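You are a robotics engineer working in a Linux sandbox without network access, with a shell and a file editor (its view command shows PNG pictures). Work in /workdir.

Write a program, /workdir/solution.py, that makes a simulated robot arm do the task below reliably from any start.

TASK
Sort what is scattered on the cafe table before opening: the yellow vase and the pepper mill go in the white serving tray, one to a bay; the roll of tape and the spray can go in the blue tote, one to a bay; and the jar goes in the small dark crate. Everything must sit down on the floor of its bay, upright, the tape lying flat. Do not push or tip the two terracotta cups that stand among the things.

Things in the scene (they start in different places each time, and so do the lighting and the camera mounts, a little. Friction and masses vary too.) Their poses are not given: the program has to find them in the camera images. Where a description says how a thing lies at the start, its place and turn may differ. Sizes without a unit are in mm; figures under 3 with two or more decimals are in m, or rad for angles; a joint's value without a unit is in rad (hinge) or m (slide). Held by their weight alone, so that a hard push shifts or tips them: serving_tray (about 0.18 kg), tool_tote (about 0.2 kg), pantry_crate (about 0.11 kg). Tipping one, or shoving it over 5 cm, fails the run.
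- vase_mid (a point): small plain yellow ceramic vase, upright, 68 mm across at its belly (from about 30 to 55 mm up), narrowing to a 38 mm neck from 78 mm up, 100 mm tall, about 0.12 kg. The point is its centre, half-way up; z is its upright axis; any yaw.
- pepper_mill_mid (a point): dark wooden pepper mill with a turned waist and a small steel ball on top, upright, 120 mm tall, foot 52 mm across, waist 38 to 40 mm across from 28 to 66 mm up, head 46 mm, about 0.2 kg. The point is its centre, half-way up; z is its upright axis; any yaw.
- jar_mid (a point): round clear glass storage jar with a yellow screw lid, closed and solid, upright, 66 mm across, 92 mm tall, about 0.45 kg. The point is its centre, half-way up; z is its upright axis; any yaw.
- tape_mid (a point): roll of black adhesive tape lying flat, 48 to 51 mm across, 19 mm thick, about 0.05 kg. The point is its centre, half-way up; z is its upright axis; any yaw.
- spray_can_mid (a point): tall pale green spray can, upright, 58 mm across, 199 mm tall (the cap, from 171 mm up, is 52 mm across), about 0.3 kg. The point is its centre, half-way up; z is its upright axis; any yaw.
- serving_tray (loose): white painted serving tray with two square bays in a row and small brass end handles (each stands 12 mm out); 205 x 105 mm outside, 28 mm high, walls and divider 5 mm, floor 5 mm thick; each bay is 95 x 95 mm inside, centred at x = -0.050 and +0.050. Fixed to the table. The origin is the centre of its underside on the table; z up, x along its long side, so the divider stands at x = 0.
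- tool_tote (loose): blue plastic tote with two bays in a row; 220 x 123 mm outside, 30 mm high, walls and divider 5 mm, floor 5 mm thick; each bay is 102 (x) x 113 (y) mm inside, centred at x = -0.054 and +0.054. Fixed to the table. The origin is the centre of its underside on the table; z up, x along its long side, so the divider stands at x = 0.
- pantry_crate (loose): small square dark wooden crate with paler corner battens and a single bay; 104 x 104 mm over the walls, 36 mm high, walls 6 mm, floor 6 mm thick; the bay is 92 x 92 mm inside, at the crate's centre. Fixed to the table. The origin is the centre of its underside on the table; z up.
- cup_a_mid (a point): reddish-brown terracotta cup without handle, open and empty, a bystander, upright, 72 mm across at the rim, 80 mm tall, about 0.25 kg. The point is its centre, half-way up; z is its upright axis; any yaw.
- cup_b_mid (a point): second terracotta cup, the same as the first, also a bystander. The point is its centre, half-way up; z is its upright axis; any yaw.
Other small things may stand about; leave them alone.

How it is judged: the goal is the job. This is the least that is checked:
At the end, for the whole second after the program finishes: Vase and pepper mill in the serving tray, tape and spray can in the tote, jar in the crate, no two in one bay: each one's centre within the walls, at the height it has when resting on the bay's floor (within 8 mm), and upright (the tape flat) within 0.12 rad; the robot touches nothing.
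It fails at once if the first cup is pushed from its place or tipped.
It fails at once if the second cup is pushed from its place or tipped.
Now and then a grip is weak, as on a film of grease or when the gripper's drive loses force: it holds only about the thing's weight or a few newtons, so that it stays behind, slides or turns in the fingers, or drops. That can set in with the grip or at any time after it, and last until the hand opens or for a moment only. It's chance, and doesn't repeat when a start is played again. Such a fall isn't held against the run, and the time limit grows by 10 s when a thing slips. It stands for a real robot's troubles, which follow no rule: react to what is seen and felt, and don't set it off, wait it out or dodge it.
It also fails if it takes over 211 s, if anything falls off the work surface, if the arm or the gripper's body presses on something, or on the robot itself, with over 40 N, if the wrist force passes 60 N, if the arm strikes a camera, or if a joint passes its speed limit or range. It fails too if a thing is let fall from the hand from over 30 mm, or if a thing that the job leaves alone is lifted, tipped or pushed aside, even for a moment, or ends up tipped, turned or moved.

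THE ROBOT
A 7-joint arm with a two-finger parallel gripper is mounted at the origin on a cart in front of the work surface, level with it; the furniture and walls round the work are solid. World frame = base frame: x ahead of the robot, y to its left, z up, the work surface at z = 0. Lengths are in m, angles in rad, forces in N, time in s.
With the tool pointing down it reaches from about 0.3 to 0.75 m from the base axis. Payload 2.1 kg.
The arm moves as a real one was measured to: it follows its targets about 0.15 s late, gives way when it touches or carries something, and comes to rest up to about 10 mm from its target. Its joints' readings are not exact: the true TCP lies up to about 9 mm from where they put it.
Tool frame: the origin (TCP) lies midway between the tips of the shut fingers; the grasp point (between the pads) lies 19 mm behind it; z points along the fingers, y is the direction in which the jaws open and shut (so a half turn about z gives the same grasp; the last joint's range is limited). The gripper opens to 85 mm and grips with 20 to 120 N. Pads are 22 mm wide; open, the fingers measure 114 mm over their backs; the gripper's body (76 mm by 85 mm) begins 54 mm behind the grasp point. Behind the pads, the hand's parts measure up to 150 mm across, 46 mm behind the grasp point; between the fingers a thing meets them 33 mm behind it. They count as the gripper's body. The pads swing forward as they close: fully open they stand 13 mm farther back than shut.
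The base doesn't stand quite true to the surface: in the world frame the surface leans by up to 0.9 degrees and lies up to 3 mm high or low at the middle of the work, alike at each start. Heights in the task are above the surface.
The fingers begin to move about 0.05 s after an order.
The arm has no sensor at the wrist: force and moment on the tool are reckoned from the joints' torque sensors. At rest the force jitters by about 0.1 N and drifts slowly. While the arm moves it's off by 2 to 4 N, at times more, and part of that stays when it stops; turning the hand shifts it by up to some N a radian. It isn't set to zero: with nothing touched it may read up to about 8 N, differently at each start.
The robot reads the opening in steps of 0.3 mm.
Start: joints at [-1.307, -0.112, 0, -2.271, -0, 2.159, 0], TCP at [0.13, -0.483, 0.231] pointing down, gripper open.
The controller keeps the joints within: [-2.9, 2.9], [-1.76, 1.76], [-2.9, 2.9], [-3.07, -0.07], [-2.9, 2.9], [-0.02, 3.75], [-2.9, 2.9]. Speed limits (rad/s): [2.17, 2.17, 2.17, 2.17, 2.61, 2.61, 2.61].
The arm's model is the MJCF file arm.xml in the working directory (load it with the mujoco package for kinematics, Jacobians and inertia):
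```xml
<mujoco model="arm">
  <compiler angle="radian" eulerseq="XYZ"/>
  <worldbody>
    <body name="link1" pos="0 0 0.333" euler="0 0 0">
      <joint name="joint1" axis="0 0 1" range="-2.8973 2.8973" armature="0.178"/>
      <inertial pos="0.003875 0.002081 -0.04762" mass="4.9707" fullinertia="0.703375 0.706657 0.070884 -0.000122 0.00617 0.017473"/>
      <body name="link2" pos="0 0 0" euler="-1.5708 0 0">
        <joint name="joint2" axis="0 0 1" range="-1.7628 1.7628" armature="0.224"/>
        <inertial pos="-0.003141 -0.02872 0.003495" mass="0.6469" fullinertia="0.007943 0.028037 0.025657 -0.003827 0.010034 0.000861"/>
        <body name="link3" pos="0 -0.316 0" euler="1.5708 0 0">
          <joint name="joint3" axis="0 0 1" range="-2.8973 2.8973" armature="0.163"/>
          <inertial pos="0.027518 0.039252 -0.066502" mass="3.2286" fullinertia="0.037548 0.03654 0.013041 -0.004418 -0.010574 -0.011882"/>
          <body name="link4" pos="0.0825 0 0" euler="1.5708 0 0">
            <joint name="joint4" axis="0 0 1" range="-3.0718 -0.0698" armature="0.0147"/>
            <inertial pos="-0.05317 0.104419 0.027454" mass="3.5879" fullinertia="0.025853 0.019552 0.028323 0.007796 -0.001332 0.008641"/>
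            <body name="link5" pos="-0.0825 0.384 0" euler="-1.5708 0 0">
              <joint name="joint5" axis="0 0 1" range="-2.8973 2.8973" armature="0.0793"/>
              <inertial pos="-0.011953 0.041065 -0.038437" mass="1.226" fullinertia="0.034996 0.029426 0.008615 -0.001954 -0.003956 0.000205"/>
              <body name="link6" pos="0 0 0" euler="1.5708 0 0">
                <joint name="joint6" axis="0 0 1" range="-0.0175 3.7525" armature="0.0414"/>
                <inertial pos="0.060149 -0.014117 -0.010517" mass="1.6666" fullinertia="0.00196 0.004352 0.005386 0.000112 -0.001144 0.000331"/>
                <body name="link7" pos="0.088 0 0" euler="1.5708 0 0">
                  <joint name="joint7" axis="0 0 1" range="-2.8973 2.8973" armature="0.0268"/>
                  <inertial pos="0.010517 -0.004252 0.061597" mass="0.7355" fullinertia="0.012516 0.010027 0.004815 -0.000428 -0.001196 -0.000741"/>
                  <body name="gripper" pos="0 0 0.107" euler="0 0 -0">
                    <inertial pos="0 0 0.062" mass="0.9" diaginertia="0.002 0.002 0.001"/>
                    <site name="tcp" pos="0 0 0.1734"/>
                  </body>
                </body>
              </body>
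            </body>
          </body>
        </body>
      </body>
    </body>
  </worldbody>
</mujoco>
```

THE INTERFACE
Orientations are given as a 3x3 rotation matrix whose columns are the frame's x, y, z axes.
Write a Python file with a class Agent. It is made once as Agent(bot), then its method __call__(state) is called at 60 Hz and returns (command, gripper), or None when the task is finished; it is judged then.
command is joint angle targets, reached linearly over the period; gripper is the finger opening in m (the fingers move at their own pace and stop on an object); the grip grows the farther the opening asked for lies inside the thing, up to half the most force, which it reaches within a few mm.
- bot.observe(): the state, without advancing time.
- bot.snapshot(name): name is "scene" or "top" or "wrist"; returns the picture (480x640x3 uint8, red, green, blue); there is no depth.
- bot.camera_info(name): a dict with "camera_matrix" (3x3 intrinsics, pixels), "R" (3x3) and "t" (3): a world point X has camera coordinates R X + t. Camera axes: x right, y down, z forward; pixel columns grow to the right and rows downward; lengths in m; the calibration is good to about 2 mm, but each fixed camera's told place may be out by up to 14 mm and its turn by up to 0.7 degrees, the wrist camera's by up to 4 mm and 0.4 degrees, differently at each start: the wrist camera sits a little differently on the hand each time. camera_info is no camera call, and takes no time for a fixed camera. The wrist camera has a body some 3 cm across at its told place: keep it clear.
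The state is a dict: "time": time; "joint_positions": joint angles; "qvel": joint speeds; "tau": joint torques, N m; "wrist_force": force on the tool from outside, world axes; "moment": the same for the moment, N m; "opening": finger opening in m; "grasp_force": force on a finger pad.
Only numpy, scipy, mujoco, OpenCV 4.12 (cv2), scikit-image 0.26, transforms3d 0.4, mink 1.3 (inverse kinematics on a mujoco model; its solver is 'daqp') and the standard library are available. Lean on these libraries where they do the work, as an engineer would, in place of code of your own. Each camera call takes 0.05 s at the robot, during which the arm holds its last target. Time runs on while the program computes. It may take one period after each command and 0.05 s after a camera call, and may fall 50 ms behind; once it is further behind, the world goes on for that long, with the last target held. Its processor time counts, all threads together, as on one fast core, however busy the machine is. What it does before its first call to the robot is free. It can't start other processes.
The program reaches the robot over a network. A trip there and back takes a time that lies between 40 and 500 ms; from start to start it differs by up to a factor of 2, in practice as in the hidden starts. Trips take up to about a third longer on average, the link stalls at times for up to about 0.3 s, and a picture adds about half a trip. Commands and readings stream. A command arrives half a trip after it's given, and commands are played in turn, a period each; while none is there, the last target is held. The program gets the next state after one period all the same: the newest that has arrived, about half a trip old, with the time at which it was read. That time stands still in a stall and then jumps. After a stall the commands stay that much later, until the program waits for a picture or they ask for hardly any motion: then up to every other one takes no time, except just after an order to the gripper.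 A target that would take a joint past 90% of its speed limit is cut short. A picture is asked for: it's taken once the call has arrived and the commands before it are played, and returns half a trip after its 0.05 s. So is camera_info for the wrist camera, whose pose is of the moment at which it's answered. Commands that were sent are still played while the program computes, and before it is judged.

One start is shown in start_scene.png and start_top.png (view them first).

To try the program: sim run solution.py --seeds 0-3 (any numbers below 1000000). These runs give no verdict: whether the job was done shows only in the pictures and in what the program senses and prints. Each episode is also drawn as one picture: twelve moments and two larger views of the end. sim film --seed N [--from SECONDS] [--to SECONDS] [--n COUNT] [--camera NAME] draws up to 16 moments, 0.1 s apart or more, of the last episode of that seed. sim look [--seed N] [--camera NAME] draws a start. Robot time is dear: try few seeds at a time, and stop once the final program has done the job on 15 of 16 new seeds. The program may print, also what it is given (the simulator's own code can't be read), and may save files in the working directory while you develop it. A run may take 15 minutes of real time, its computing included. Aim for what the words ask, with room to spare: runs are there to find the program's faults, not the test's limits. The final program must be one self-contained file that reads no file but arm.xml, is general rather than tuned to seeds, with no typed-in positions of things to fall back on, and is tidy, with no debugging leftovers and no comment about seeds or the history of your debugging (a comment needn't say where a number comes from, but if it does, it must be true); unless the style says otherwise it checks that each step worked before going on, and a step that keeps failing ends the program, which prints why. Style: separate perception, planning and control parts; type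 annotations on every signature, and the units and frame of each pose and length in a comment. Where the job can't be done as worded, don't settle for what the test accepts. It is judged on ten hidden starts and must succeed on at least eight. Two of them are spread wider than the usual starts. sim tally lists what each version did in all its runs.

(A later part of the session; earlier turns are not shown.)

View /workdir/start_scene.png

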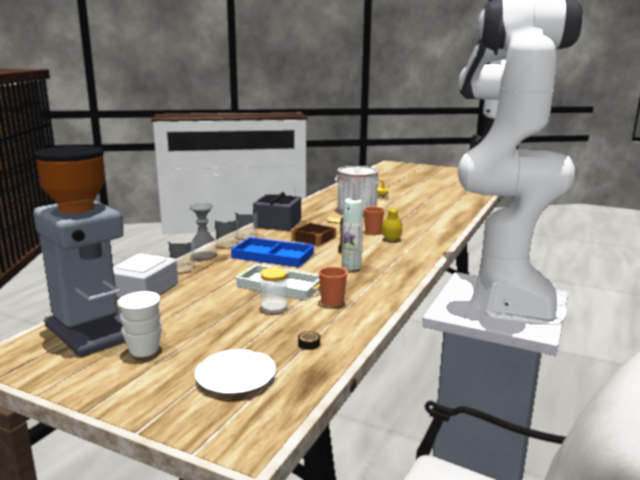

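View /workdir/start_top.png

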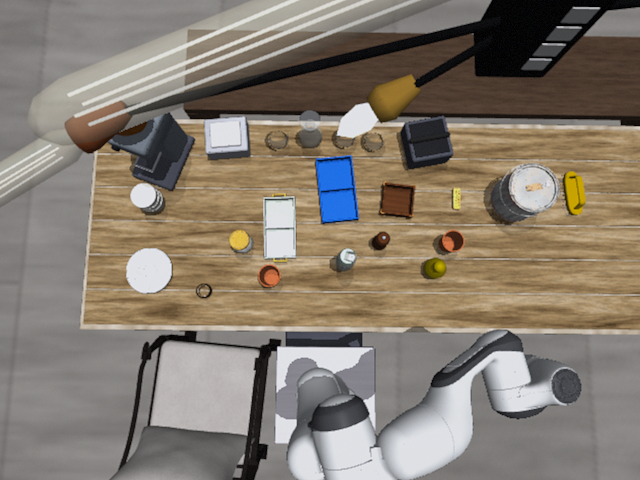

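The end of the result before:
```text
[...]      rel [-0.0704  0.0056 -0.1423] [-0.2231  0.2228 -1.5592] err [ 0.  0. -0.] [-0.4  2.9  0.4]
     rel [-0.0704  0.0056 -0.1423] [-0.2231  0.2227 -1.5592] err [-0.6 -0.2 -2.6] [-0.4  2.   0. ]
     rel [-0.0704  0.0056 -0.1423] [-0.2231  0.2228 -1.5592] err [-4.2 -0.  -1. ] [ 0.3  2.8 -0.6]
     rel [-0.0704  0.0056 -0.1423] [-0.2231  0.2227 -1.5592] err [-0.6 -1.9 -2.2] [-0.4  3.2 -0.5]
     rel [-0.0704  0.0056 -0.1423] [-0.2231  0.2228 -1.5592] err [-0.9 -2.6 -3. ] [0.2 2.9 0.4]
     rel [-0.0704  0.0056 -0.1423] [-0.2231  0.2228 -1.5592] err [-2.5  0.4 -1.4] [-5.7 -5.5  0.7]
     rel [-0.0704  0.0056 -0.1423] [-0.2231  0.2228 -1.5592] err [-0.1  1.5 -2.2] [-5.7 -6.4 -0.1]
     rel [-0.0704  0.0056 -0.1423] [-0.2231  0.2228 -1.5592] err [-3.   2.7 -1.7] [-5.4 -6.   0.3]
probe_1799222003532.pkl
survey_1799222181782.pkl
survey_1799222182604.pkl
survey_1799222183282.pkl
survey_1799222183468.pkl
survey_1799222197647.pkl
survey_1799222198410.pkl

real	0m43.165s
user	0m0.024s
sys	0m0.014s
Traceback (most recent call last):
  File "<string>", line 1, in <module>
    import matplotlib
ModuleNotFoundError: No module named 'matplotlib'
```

```bash
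cd /workdir; python - <<'EOF'
import cv2,numpy as np,pickle,glob
rows=[]
for f in sorted(glob.glob('dev/data/survey*')):
    sh,log=pickle.load(open(f,'rb'))
    print(f,(-sh[0]['ci']['R'].T@sh[0]['ci']['t']).round(4),sh[1]['ci']['camera_matrix'][:2].round(1).ravel())
    rows.append(np.hstack([cv2.resize(s['im'][:400,:,::-1],None,fx=.45,fy=.45,interpolation=cv2.INTER_AREA) for s in sh[2:]]))
cv2.imwrite('dev/m.png',np.vstack(rows))
EOF
```

View /workdir/dev/m.png

```text
dev/data/survey_1799222181782.pkl [ 0.3124 -0.0038  1.5248] [343.7   0.  311.8   0.  343.7 236.7]
dev/data/survey_1799222182604.pkl [ 0.3201 -0.0154  1.5557] [343.7   0.  311.8   0.  343.7 236.7]
dev/data/survey_1799222183282.pkl [ 0.3162 -0.0067  1.5179] [343.7   0.  311.8   0.  343.7 236.7]
dev/data/survey_1799222183468.pkl [ 0.3058 -0.0155  1.5625] [343.7   0.  311.8   0.  343.7 236.7]
dev/data/survey_1799222197647.pkl [ 0.2932 -0.0083  1.5503] [343.7   0.  311.8   0.  343.7 236.7]
dev/data/survey_1799222198410.pkl [ 0.2975 -0.0251  1.5567] [343.7   0.  311.8   0.  343.7 236.7]
```

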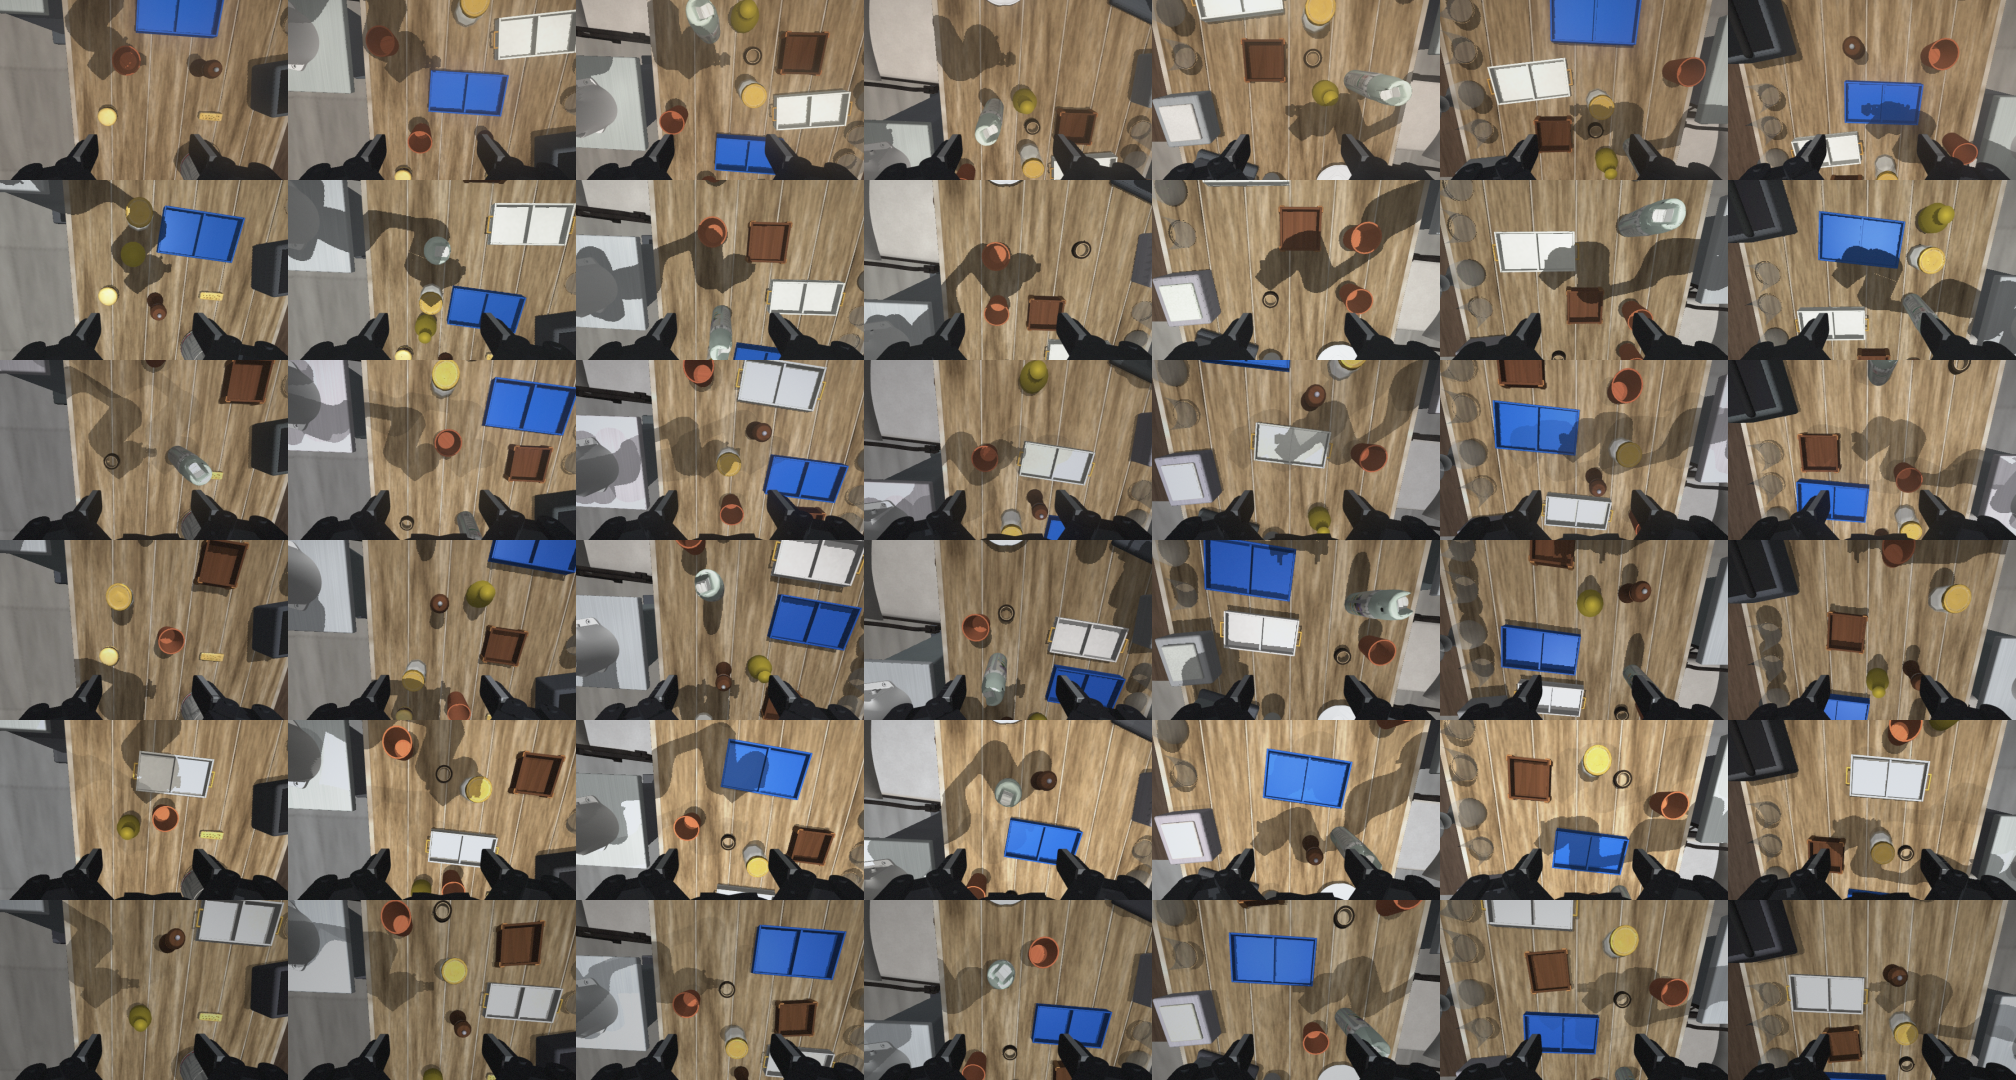

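```bash
cd /workdir; python - <<'EOF'
import cv2,numpy as np,pickle,glob
S=[pickle.load(open(f,'rb'))[0] for f in sorted(glob.glob('dev/data/survey*'))]
P=pickle.load(open(glob.glob('dev/data/probe*')[0],'rb'))[0]
def crop(im,u,v,r=70):
    return cv2.resize(cv2.getRectSubPix(np.ascontiguousarray(im[...,::-1]),(2*r,2*r),(float(u),float(v))),(480,480),interpolation=cv2.INTER_CUBIC)
def c(row,x,y,r=70):
    k=x//288; return crop(S[row][2+k]['im'],(x-288*k)/.45,(y-180*row)/.45,r)
L=[c(0,1380,88,90),c(1,1655,217,90),c(3,1385,603,90),crop(P[4]['im'],150,310,90),
c(1,1935,218,50),crop(P[8]['im'],268,362,55),c(3,1590,600,50),c(0,1025,100,50),
c(0,207,68,50),c(3,723,675,50),crop(P[4]['im'],600,150,50),c(5,1550,970,70),
c(0,1032,160,50),crop(P[3]['im'],590,210,60),crop(P[6]['im'],385,238,35),crop(P[2]['im'],490,235,50)]
L=[(255*(l/255.)**.7).astype(np.uint8) for l in L]
cv2.imwrite('dev/m.png',np.vstack([np.hstack(L[i*4:i*4+4]) for i in range(4)]))
rows=[]
for r,k in [(0,4),(1,0),(2,2),(3,4),(4,1),(5,2)]:
    im=cv2.GaussianBlur(S[r][2+k]['im'],(0,0),1.0).astype(np.float32)+3
    l=np.log(im); a=l[...,0]-l[...,1]; b=l[...,1]-l[...,2]
    ma,mb=np.median(a[:300,200:500]),np.median(b[:300,200:500]); print(ma,mb)
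    rows.append(np.hstack([S[r][2+k]['im'][...,::-1],cv2.cvtColor(np.clip(128+(a-ma)*400,0,255).astype(np.uint8),8),cv2.cvtColor(np.clip(128+(b-mb)*300,0,255).astype(np.uint8),8)])[:330])
cv2.imwrite('dev/m2.png',np.vstack(rows))
EOF
```

View /workdir/dev/m.png

View /workdir/dev/m2.png

```text
0.1703453 0.2694764
0.13167763 0.24312592
0.14445114 0.23767185
0.13543797 0.22494364
0.16251898 0.2771225
0.13815022 0.254642
```

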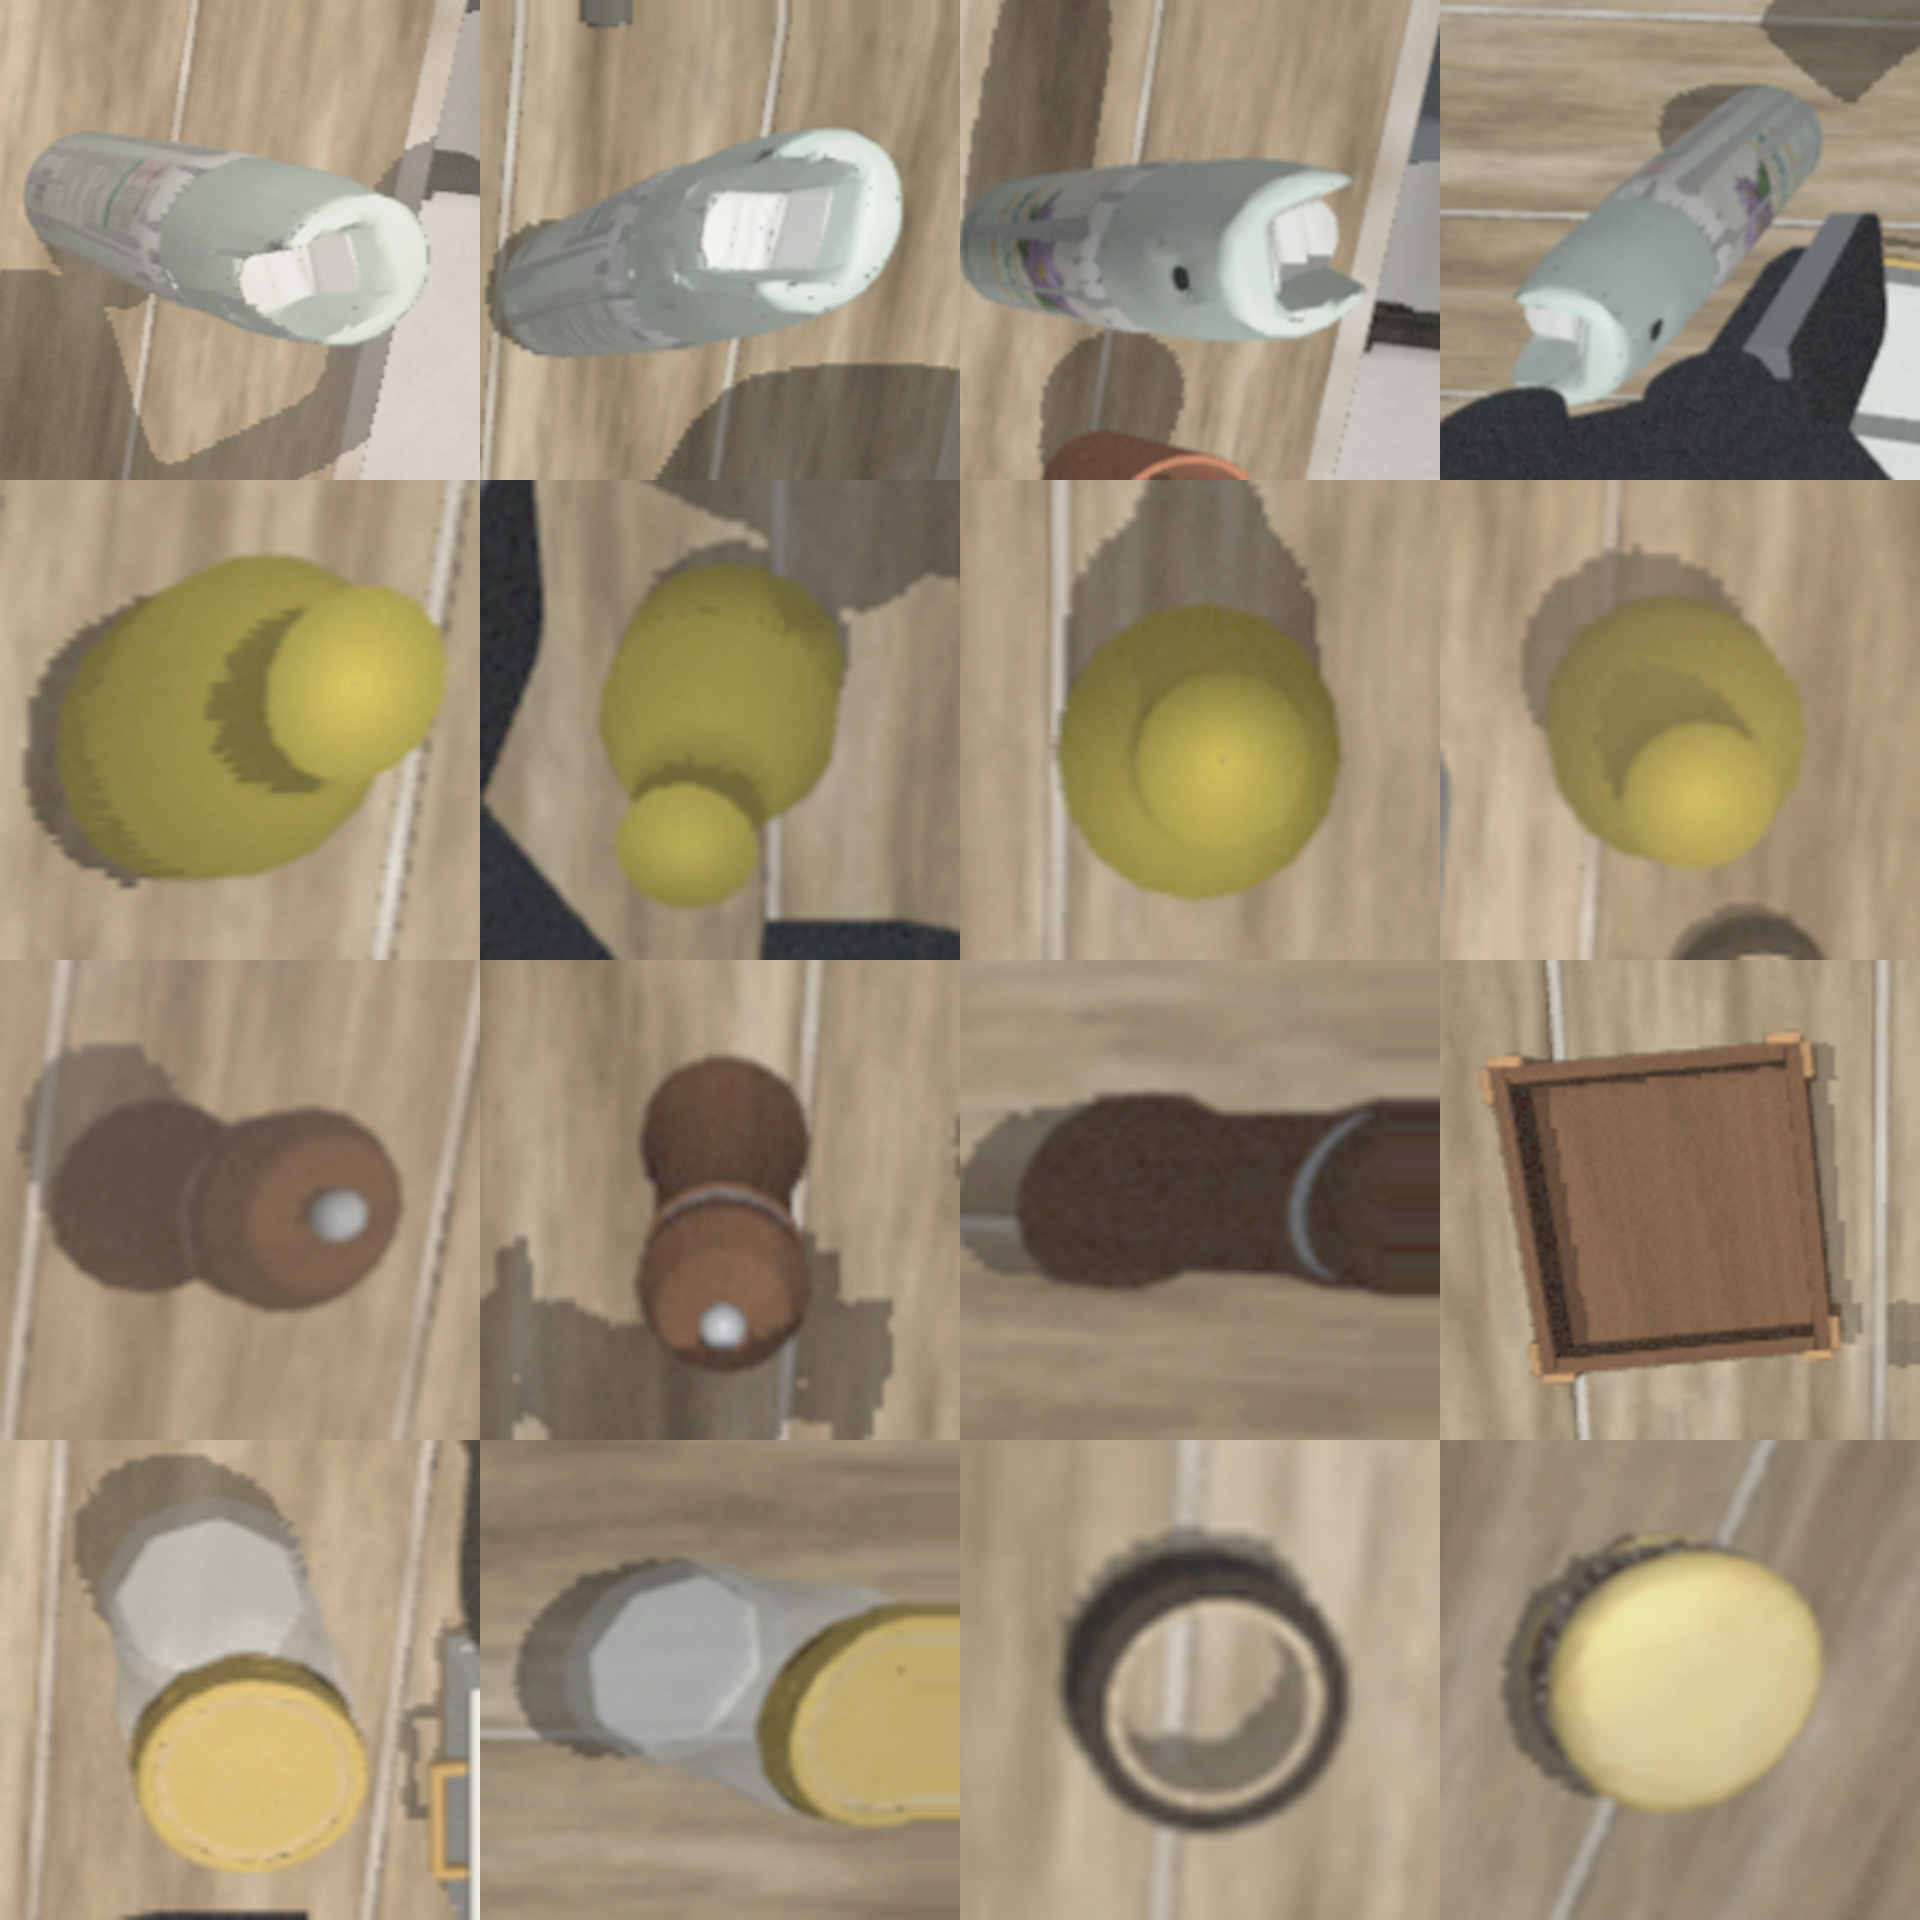

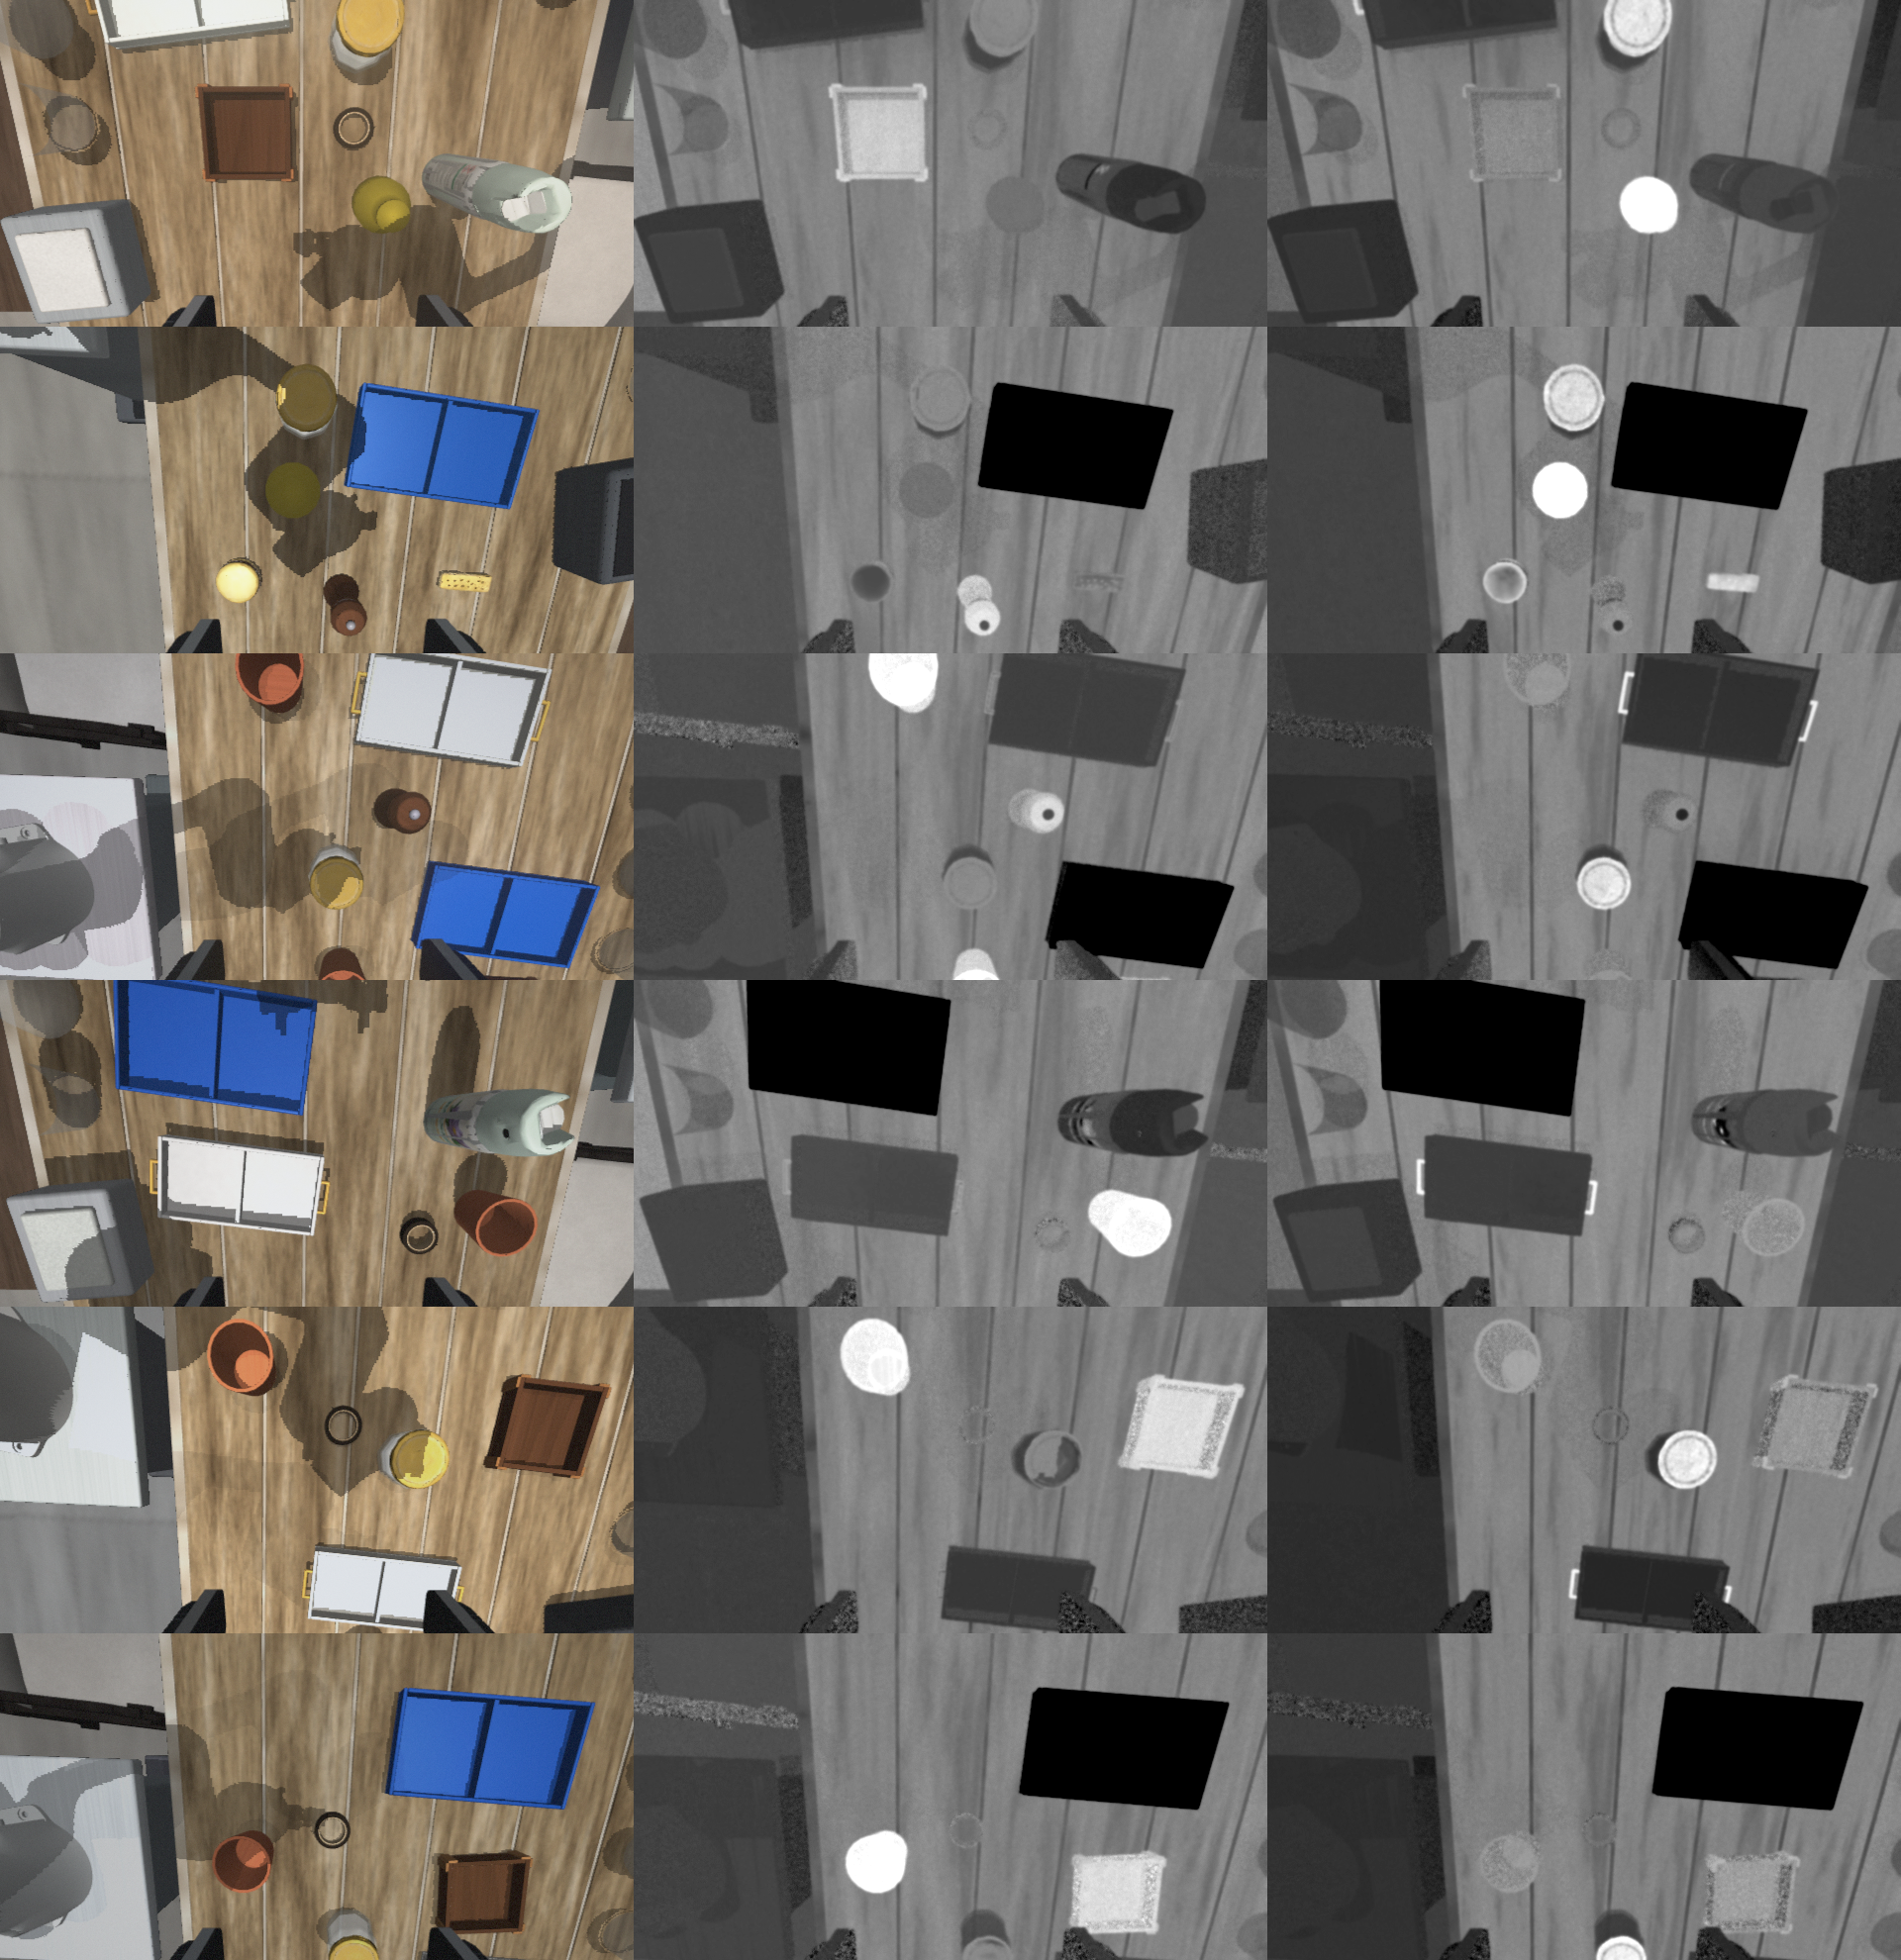

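```bash
cd /workdir; python - <<'EOF'
import cv2,numpy as np,pickle,glob
S=[pickle.load(open(f,'rb'))[0] for f in sorted(glob.glob('dev/data/survey*'))]
def feat(im):
    l=cv2.GaussianBlur(np.log(im.astype(np.float32)+3),(0,0),0.8); a=l[...,0]-l[...,1]; b=l[...,1]-l[...,2]; L=l.mean(2)
    w=(a>.07)&(a<.25)&(b>.15)&(b<.4)&(L>3.9)
    return a-np.median(a[w]),b-np.median(b[w]),L-np.percentile(L[w],60),np.percentile(L[w],60)
def pr(n,row,x,y,r=4):
    k=x//288; u,v=int((x-288*k)/.45),int((y-180*row)/.45); a,b,L,L0=feat(S[row][2+k]['im'])
    s=np.s_[v-r:v+r+1,u-r:u+r+1]
    print(n,row,*[f'{f[s].mean():.2f}±{f[s].std():.2f}' for f in (a,b,L)],round(L0,2))
for n,pts in dict(vase=[(0,1025,100),(1,132,254),(1,1930,222),(3,1590,600),(4,128,825),(5,139,1018)],lid=[(0,753,95),(1,138,212),(2,445,375),(3,118,597),(4,1597,760),(5,454,971)],
 disc=[(0,107,116),(1,107,296)],mill=[(0,198,67),(0,210,65),(1,154,300),(3,723,668),(4,1046,783),(5,1895,972),(2,1311,398)],cup=[(0,126,60),(1,712,228),(2,448,441),(3,975,628),(4,396,738),(5,686,1003)],
 crate=[(0,803,52),(1,768,242),(2,527,463),(3,222,564),(4,537,774),(5,518,944)],tote=[(0,450,92),(1,185,232),(3,795,622)],tray=[(0,795,110),(1,510,225),(2,762,382),(2,803,388),(3,1245,632),(4,155,774),(4,192,778),(5,505,1002)],
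 can=[(0,1372,88),(1,1648,218),(3,1380,603),(3,995,672),(0,1355,85),(2,185,462)]).items():
    for p in pts: pr(n,*p)
# tape brightness
out=[]
for row,x,y in [(0,752,55),(0,1595,130),(1,1081,249),(1,1270,299),(2,111,461),(3,1006,612),(3,1342,655),(4,443,773),(4,1622,778),(5,726,989),(5,1344,917),(5,1009,1052)]:
    k=x//288; u,v=int((x-288*k)/.45),int((y-180*row)/.45); im=S[row][2+k]['im']; a,b,L,L0=feat(im)
    s=np.s_[max(v-35,0):v+35,u-35:u+35]; print(np.percentile(L[s],[1,5,10,20,50]).round(2))
    out.append(np.vstack([cv2.resize(x,(160,160)) for x in (im[s][...,::-1],cv2.cvtColor((np.clip((-L[s]-0.6)/0.6,0,1)*255).astype(np.uint8),8))]))
cv2.imwrite('dev/m.png',np.hstack(out))
# finger tips
ims=[]
for sh in S:
    mx=np.max([s['im'].astype(np.float32).mean(2) for s in sh[1:]],0)
    ims.append(cv2.resize(np.clip(mx[280:380,150:490]*1.5,0,255).astype(np.uint8),None,fx=2.8,fy=2.8,interpolation=cv2.INTER_CUBIC))
cv2.imwrite('dev/m2.png',np.vstack([np.hstack(ims[i*2:i*2+2]) for i in range(3)]))
EOF
```

View /workdir/dev/m.png

View /workdir/dev/m2.png

```text
vase 0 -0.04±0.00 0.44±0.05 -0.40±0.09 4.82
vase 1 -0.05±0.01 0.57±0.02 -0.61±0.01 4.85
vase 1 -0.04±0.00 0.64±0.02 -0.42±0.02 4.88
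vase 3 -0.04±0.00 0.69±0.02 -0.21±0.08 4.77
vase 4 -0.06±0.01 0.60±0.06 -0.85±0.07 4.88
vase 5 -0.05±0.01 0.67±0.03 -0.59±0.14 4.71
lid 0 0.01±0.00 0.32±0.02 0.26±0.01 4.82
lid 1 0.01±0.00 0.27±0.03 -0.41±0.01 4.85
lid 2 -0.12±0.01 0.36±0.03 0.23±0.02 4.91
lid 3 0.02±0.01 0.35±0.04 0.23±0.02 4.76
lid 4 -0.15±0.00 0.31±0.04 0.23±0.02 5.04
lid 5 -0.08±0.01 0.37±0.03 0.25±0.01 4.72
disc 0 -0.13±0.01 0.14±0.01 0.53±0.01 4.78
disc 1 -0.14±0.00 -0.03±0.03 0.59±0.01 4.85
mill 0 0.03±0.01 -0.06±0.02 -0.81±0.01 4.78
mill 0 0.11±0.03 -0.02±0.02 -0.65±0.09 4.78
mill 1 0.16±0.02 -0.03±0.03 -1.20±0.03 4.85
mill 3 0.22±0.01 0.04±0.02 -0.89±0.03 4.79
mill 4 0.16±0.10 -0.03±0.10 -0.93±0.12 5.02
mill 5 0.23±0.02 0.10±0.02 -0.69±0.15 4.73
mill 2 0.23±0.01 0.04±0.01 -0.54±0.05 4.84
cup 0 0.27±0.01 0.02±0.01 -0.51±0.01 4.78
cup 1 0.31±0.02 0.07±0.02 -0.28±0.29 4.87
cup 2 0.38±0.01 0.05±0.01 -0.21±0.01 4.91
cup 3 0.34±0.02 0.06±0.02 -0.31±0.24 4.7
cup 4 0.29±0.01 0.04±0.02 -0.94±0.02 4.93
cup 5 0.36±0.01 0.05±0.02 -0.43±0.19 4.77
crate 0 0.18±0.01 0.03±0.02 -0.64±0.01 4.82
crate 1 0.24±0.01 0.05±0.01 -0.46±0.02 4.87
crate 2 0.25±0.01 0.04±0.01 -0.52±0.03 4.91
crate 3 0.25±0.01 0.07±0.01 -0.56±0.01 4.76
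crate 4 0.23±0.01 0.07±0.01 -0.67±0.03 4.93
crate 5 0.23±0.01 0.11±0.01 -0.60±0.02 4.72
tote 0 -0.72±0.01 -0.83±0.00 -0.07±0.00 4.83
tote 1 -0.72±0.01 -0.83±0.00 -0.10±0.01 4.85
tote 3 -0.84±0.02 -0.95±0.01 -0.29±0.01 4.79
tray 0 -0.16±0.00 -0.23±0.00 0.65±0.00 4.82
tray 1 -0.15±0.00 -0.24±0.00 0.59±0.00 4.87
tray 2 -0.17±0.00 -0.28±0.00 0.48±0.00 4.88
tray 2 -0.17±0.00 -0.28±0.00 0.47±0.00 4.88
tray 3 -0.15±0.00 -0.25±0.00 0.67±0.00 4.77
tray 4 -0.15±0.00 -0.24±0.00 0.27±0.01 4.88
tray 4 -0.19±0.00 -0.31±0.00 0.51±0.00 4.88
tray 5 -0.15±0.00 -0.27±0.00 0.50±0.00 4.72
can 0 -0.20±0.00 -0.19±0.00 -0.02±0.03 4.85
can 1 -0.22±0.00 -0.20±0.00 -0.11±0.05 4.84
can 3 -0.22±0.00 -0.20±0.01 -0.21±0.05 4.77
can 3 -0.18±0.03 -0.23±0.02 0.34±0.08 4.7
can 0 -0.14±0.01 -0.20±0.01 -0.13±0.05 4.85
can 2 -0.21±0.01 -0.20±0.01 -0.31±0.06 4.82
[-0.72 -0.65 -0.48 -0.19 -0.05]
[-1.16 -1.05 -0.72 -0.54 -0.43]
[-1.51 -1.04 -0.77 -0.19 -0.03]
[-1.38 -0.91 -0.66 -0.38 -0.04]
[-1.25 -1.   -0.65 -0.46 -0.31]
[-1.03 -0.85 -0.63 -0.25 -0.04]
[-1.6  -1.02 -0.72 -0.44 -0.03]
[-1.45 -1.28 -0.8  -0.68 -0.5 ]
[-1.55 -1.07 -0.83 -0.26 -0.07]
[-1.31 -0.89 -0.56 -0.3  -0.03]
[-1.71 -1.16 -1.03 -0.49 -0.04]
[-1.69 -0.96 -0.54 -0.22 -0.  ]
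```

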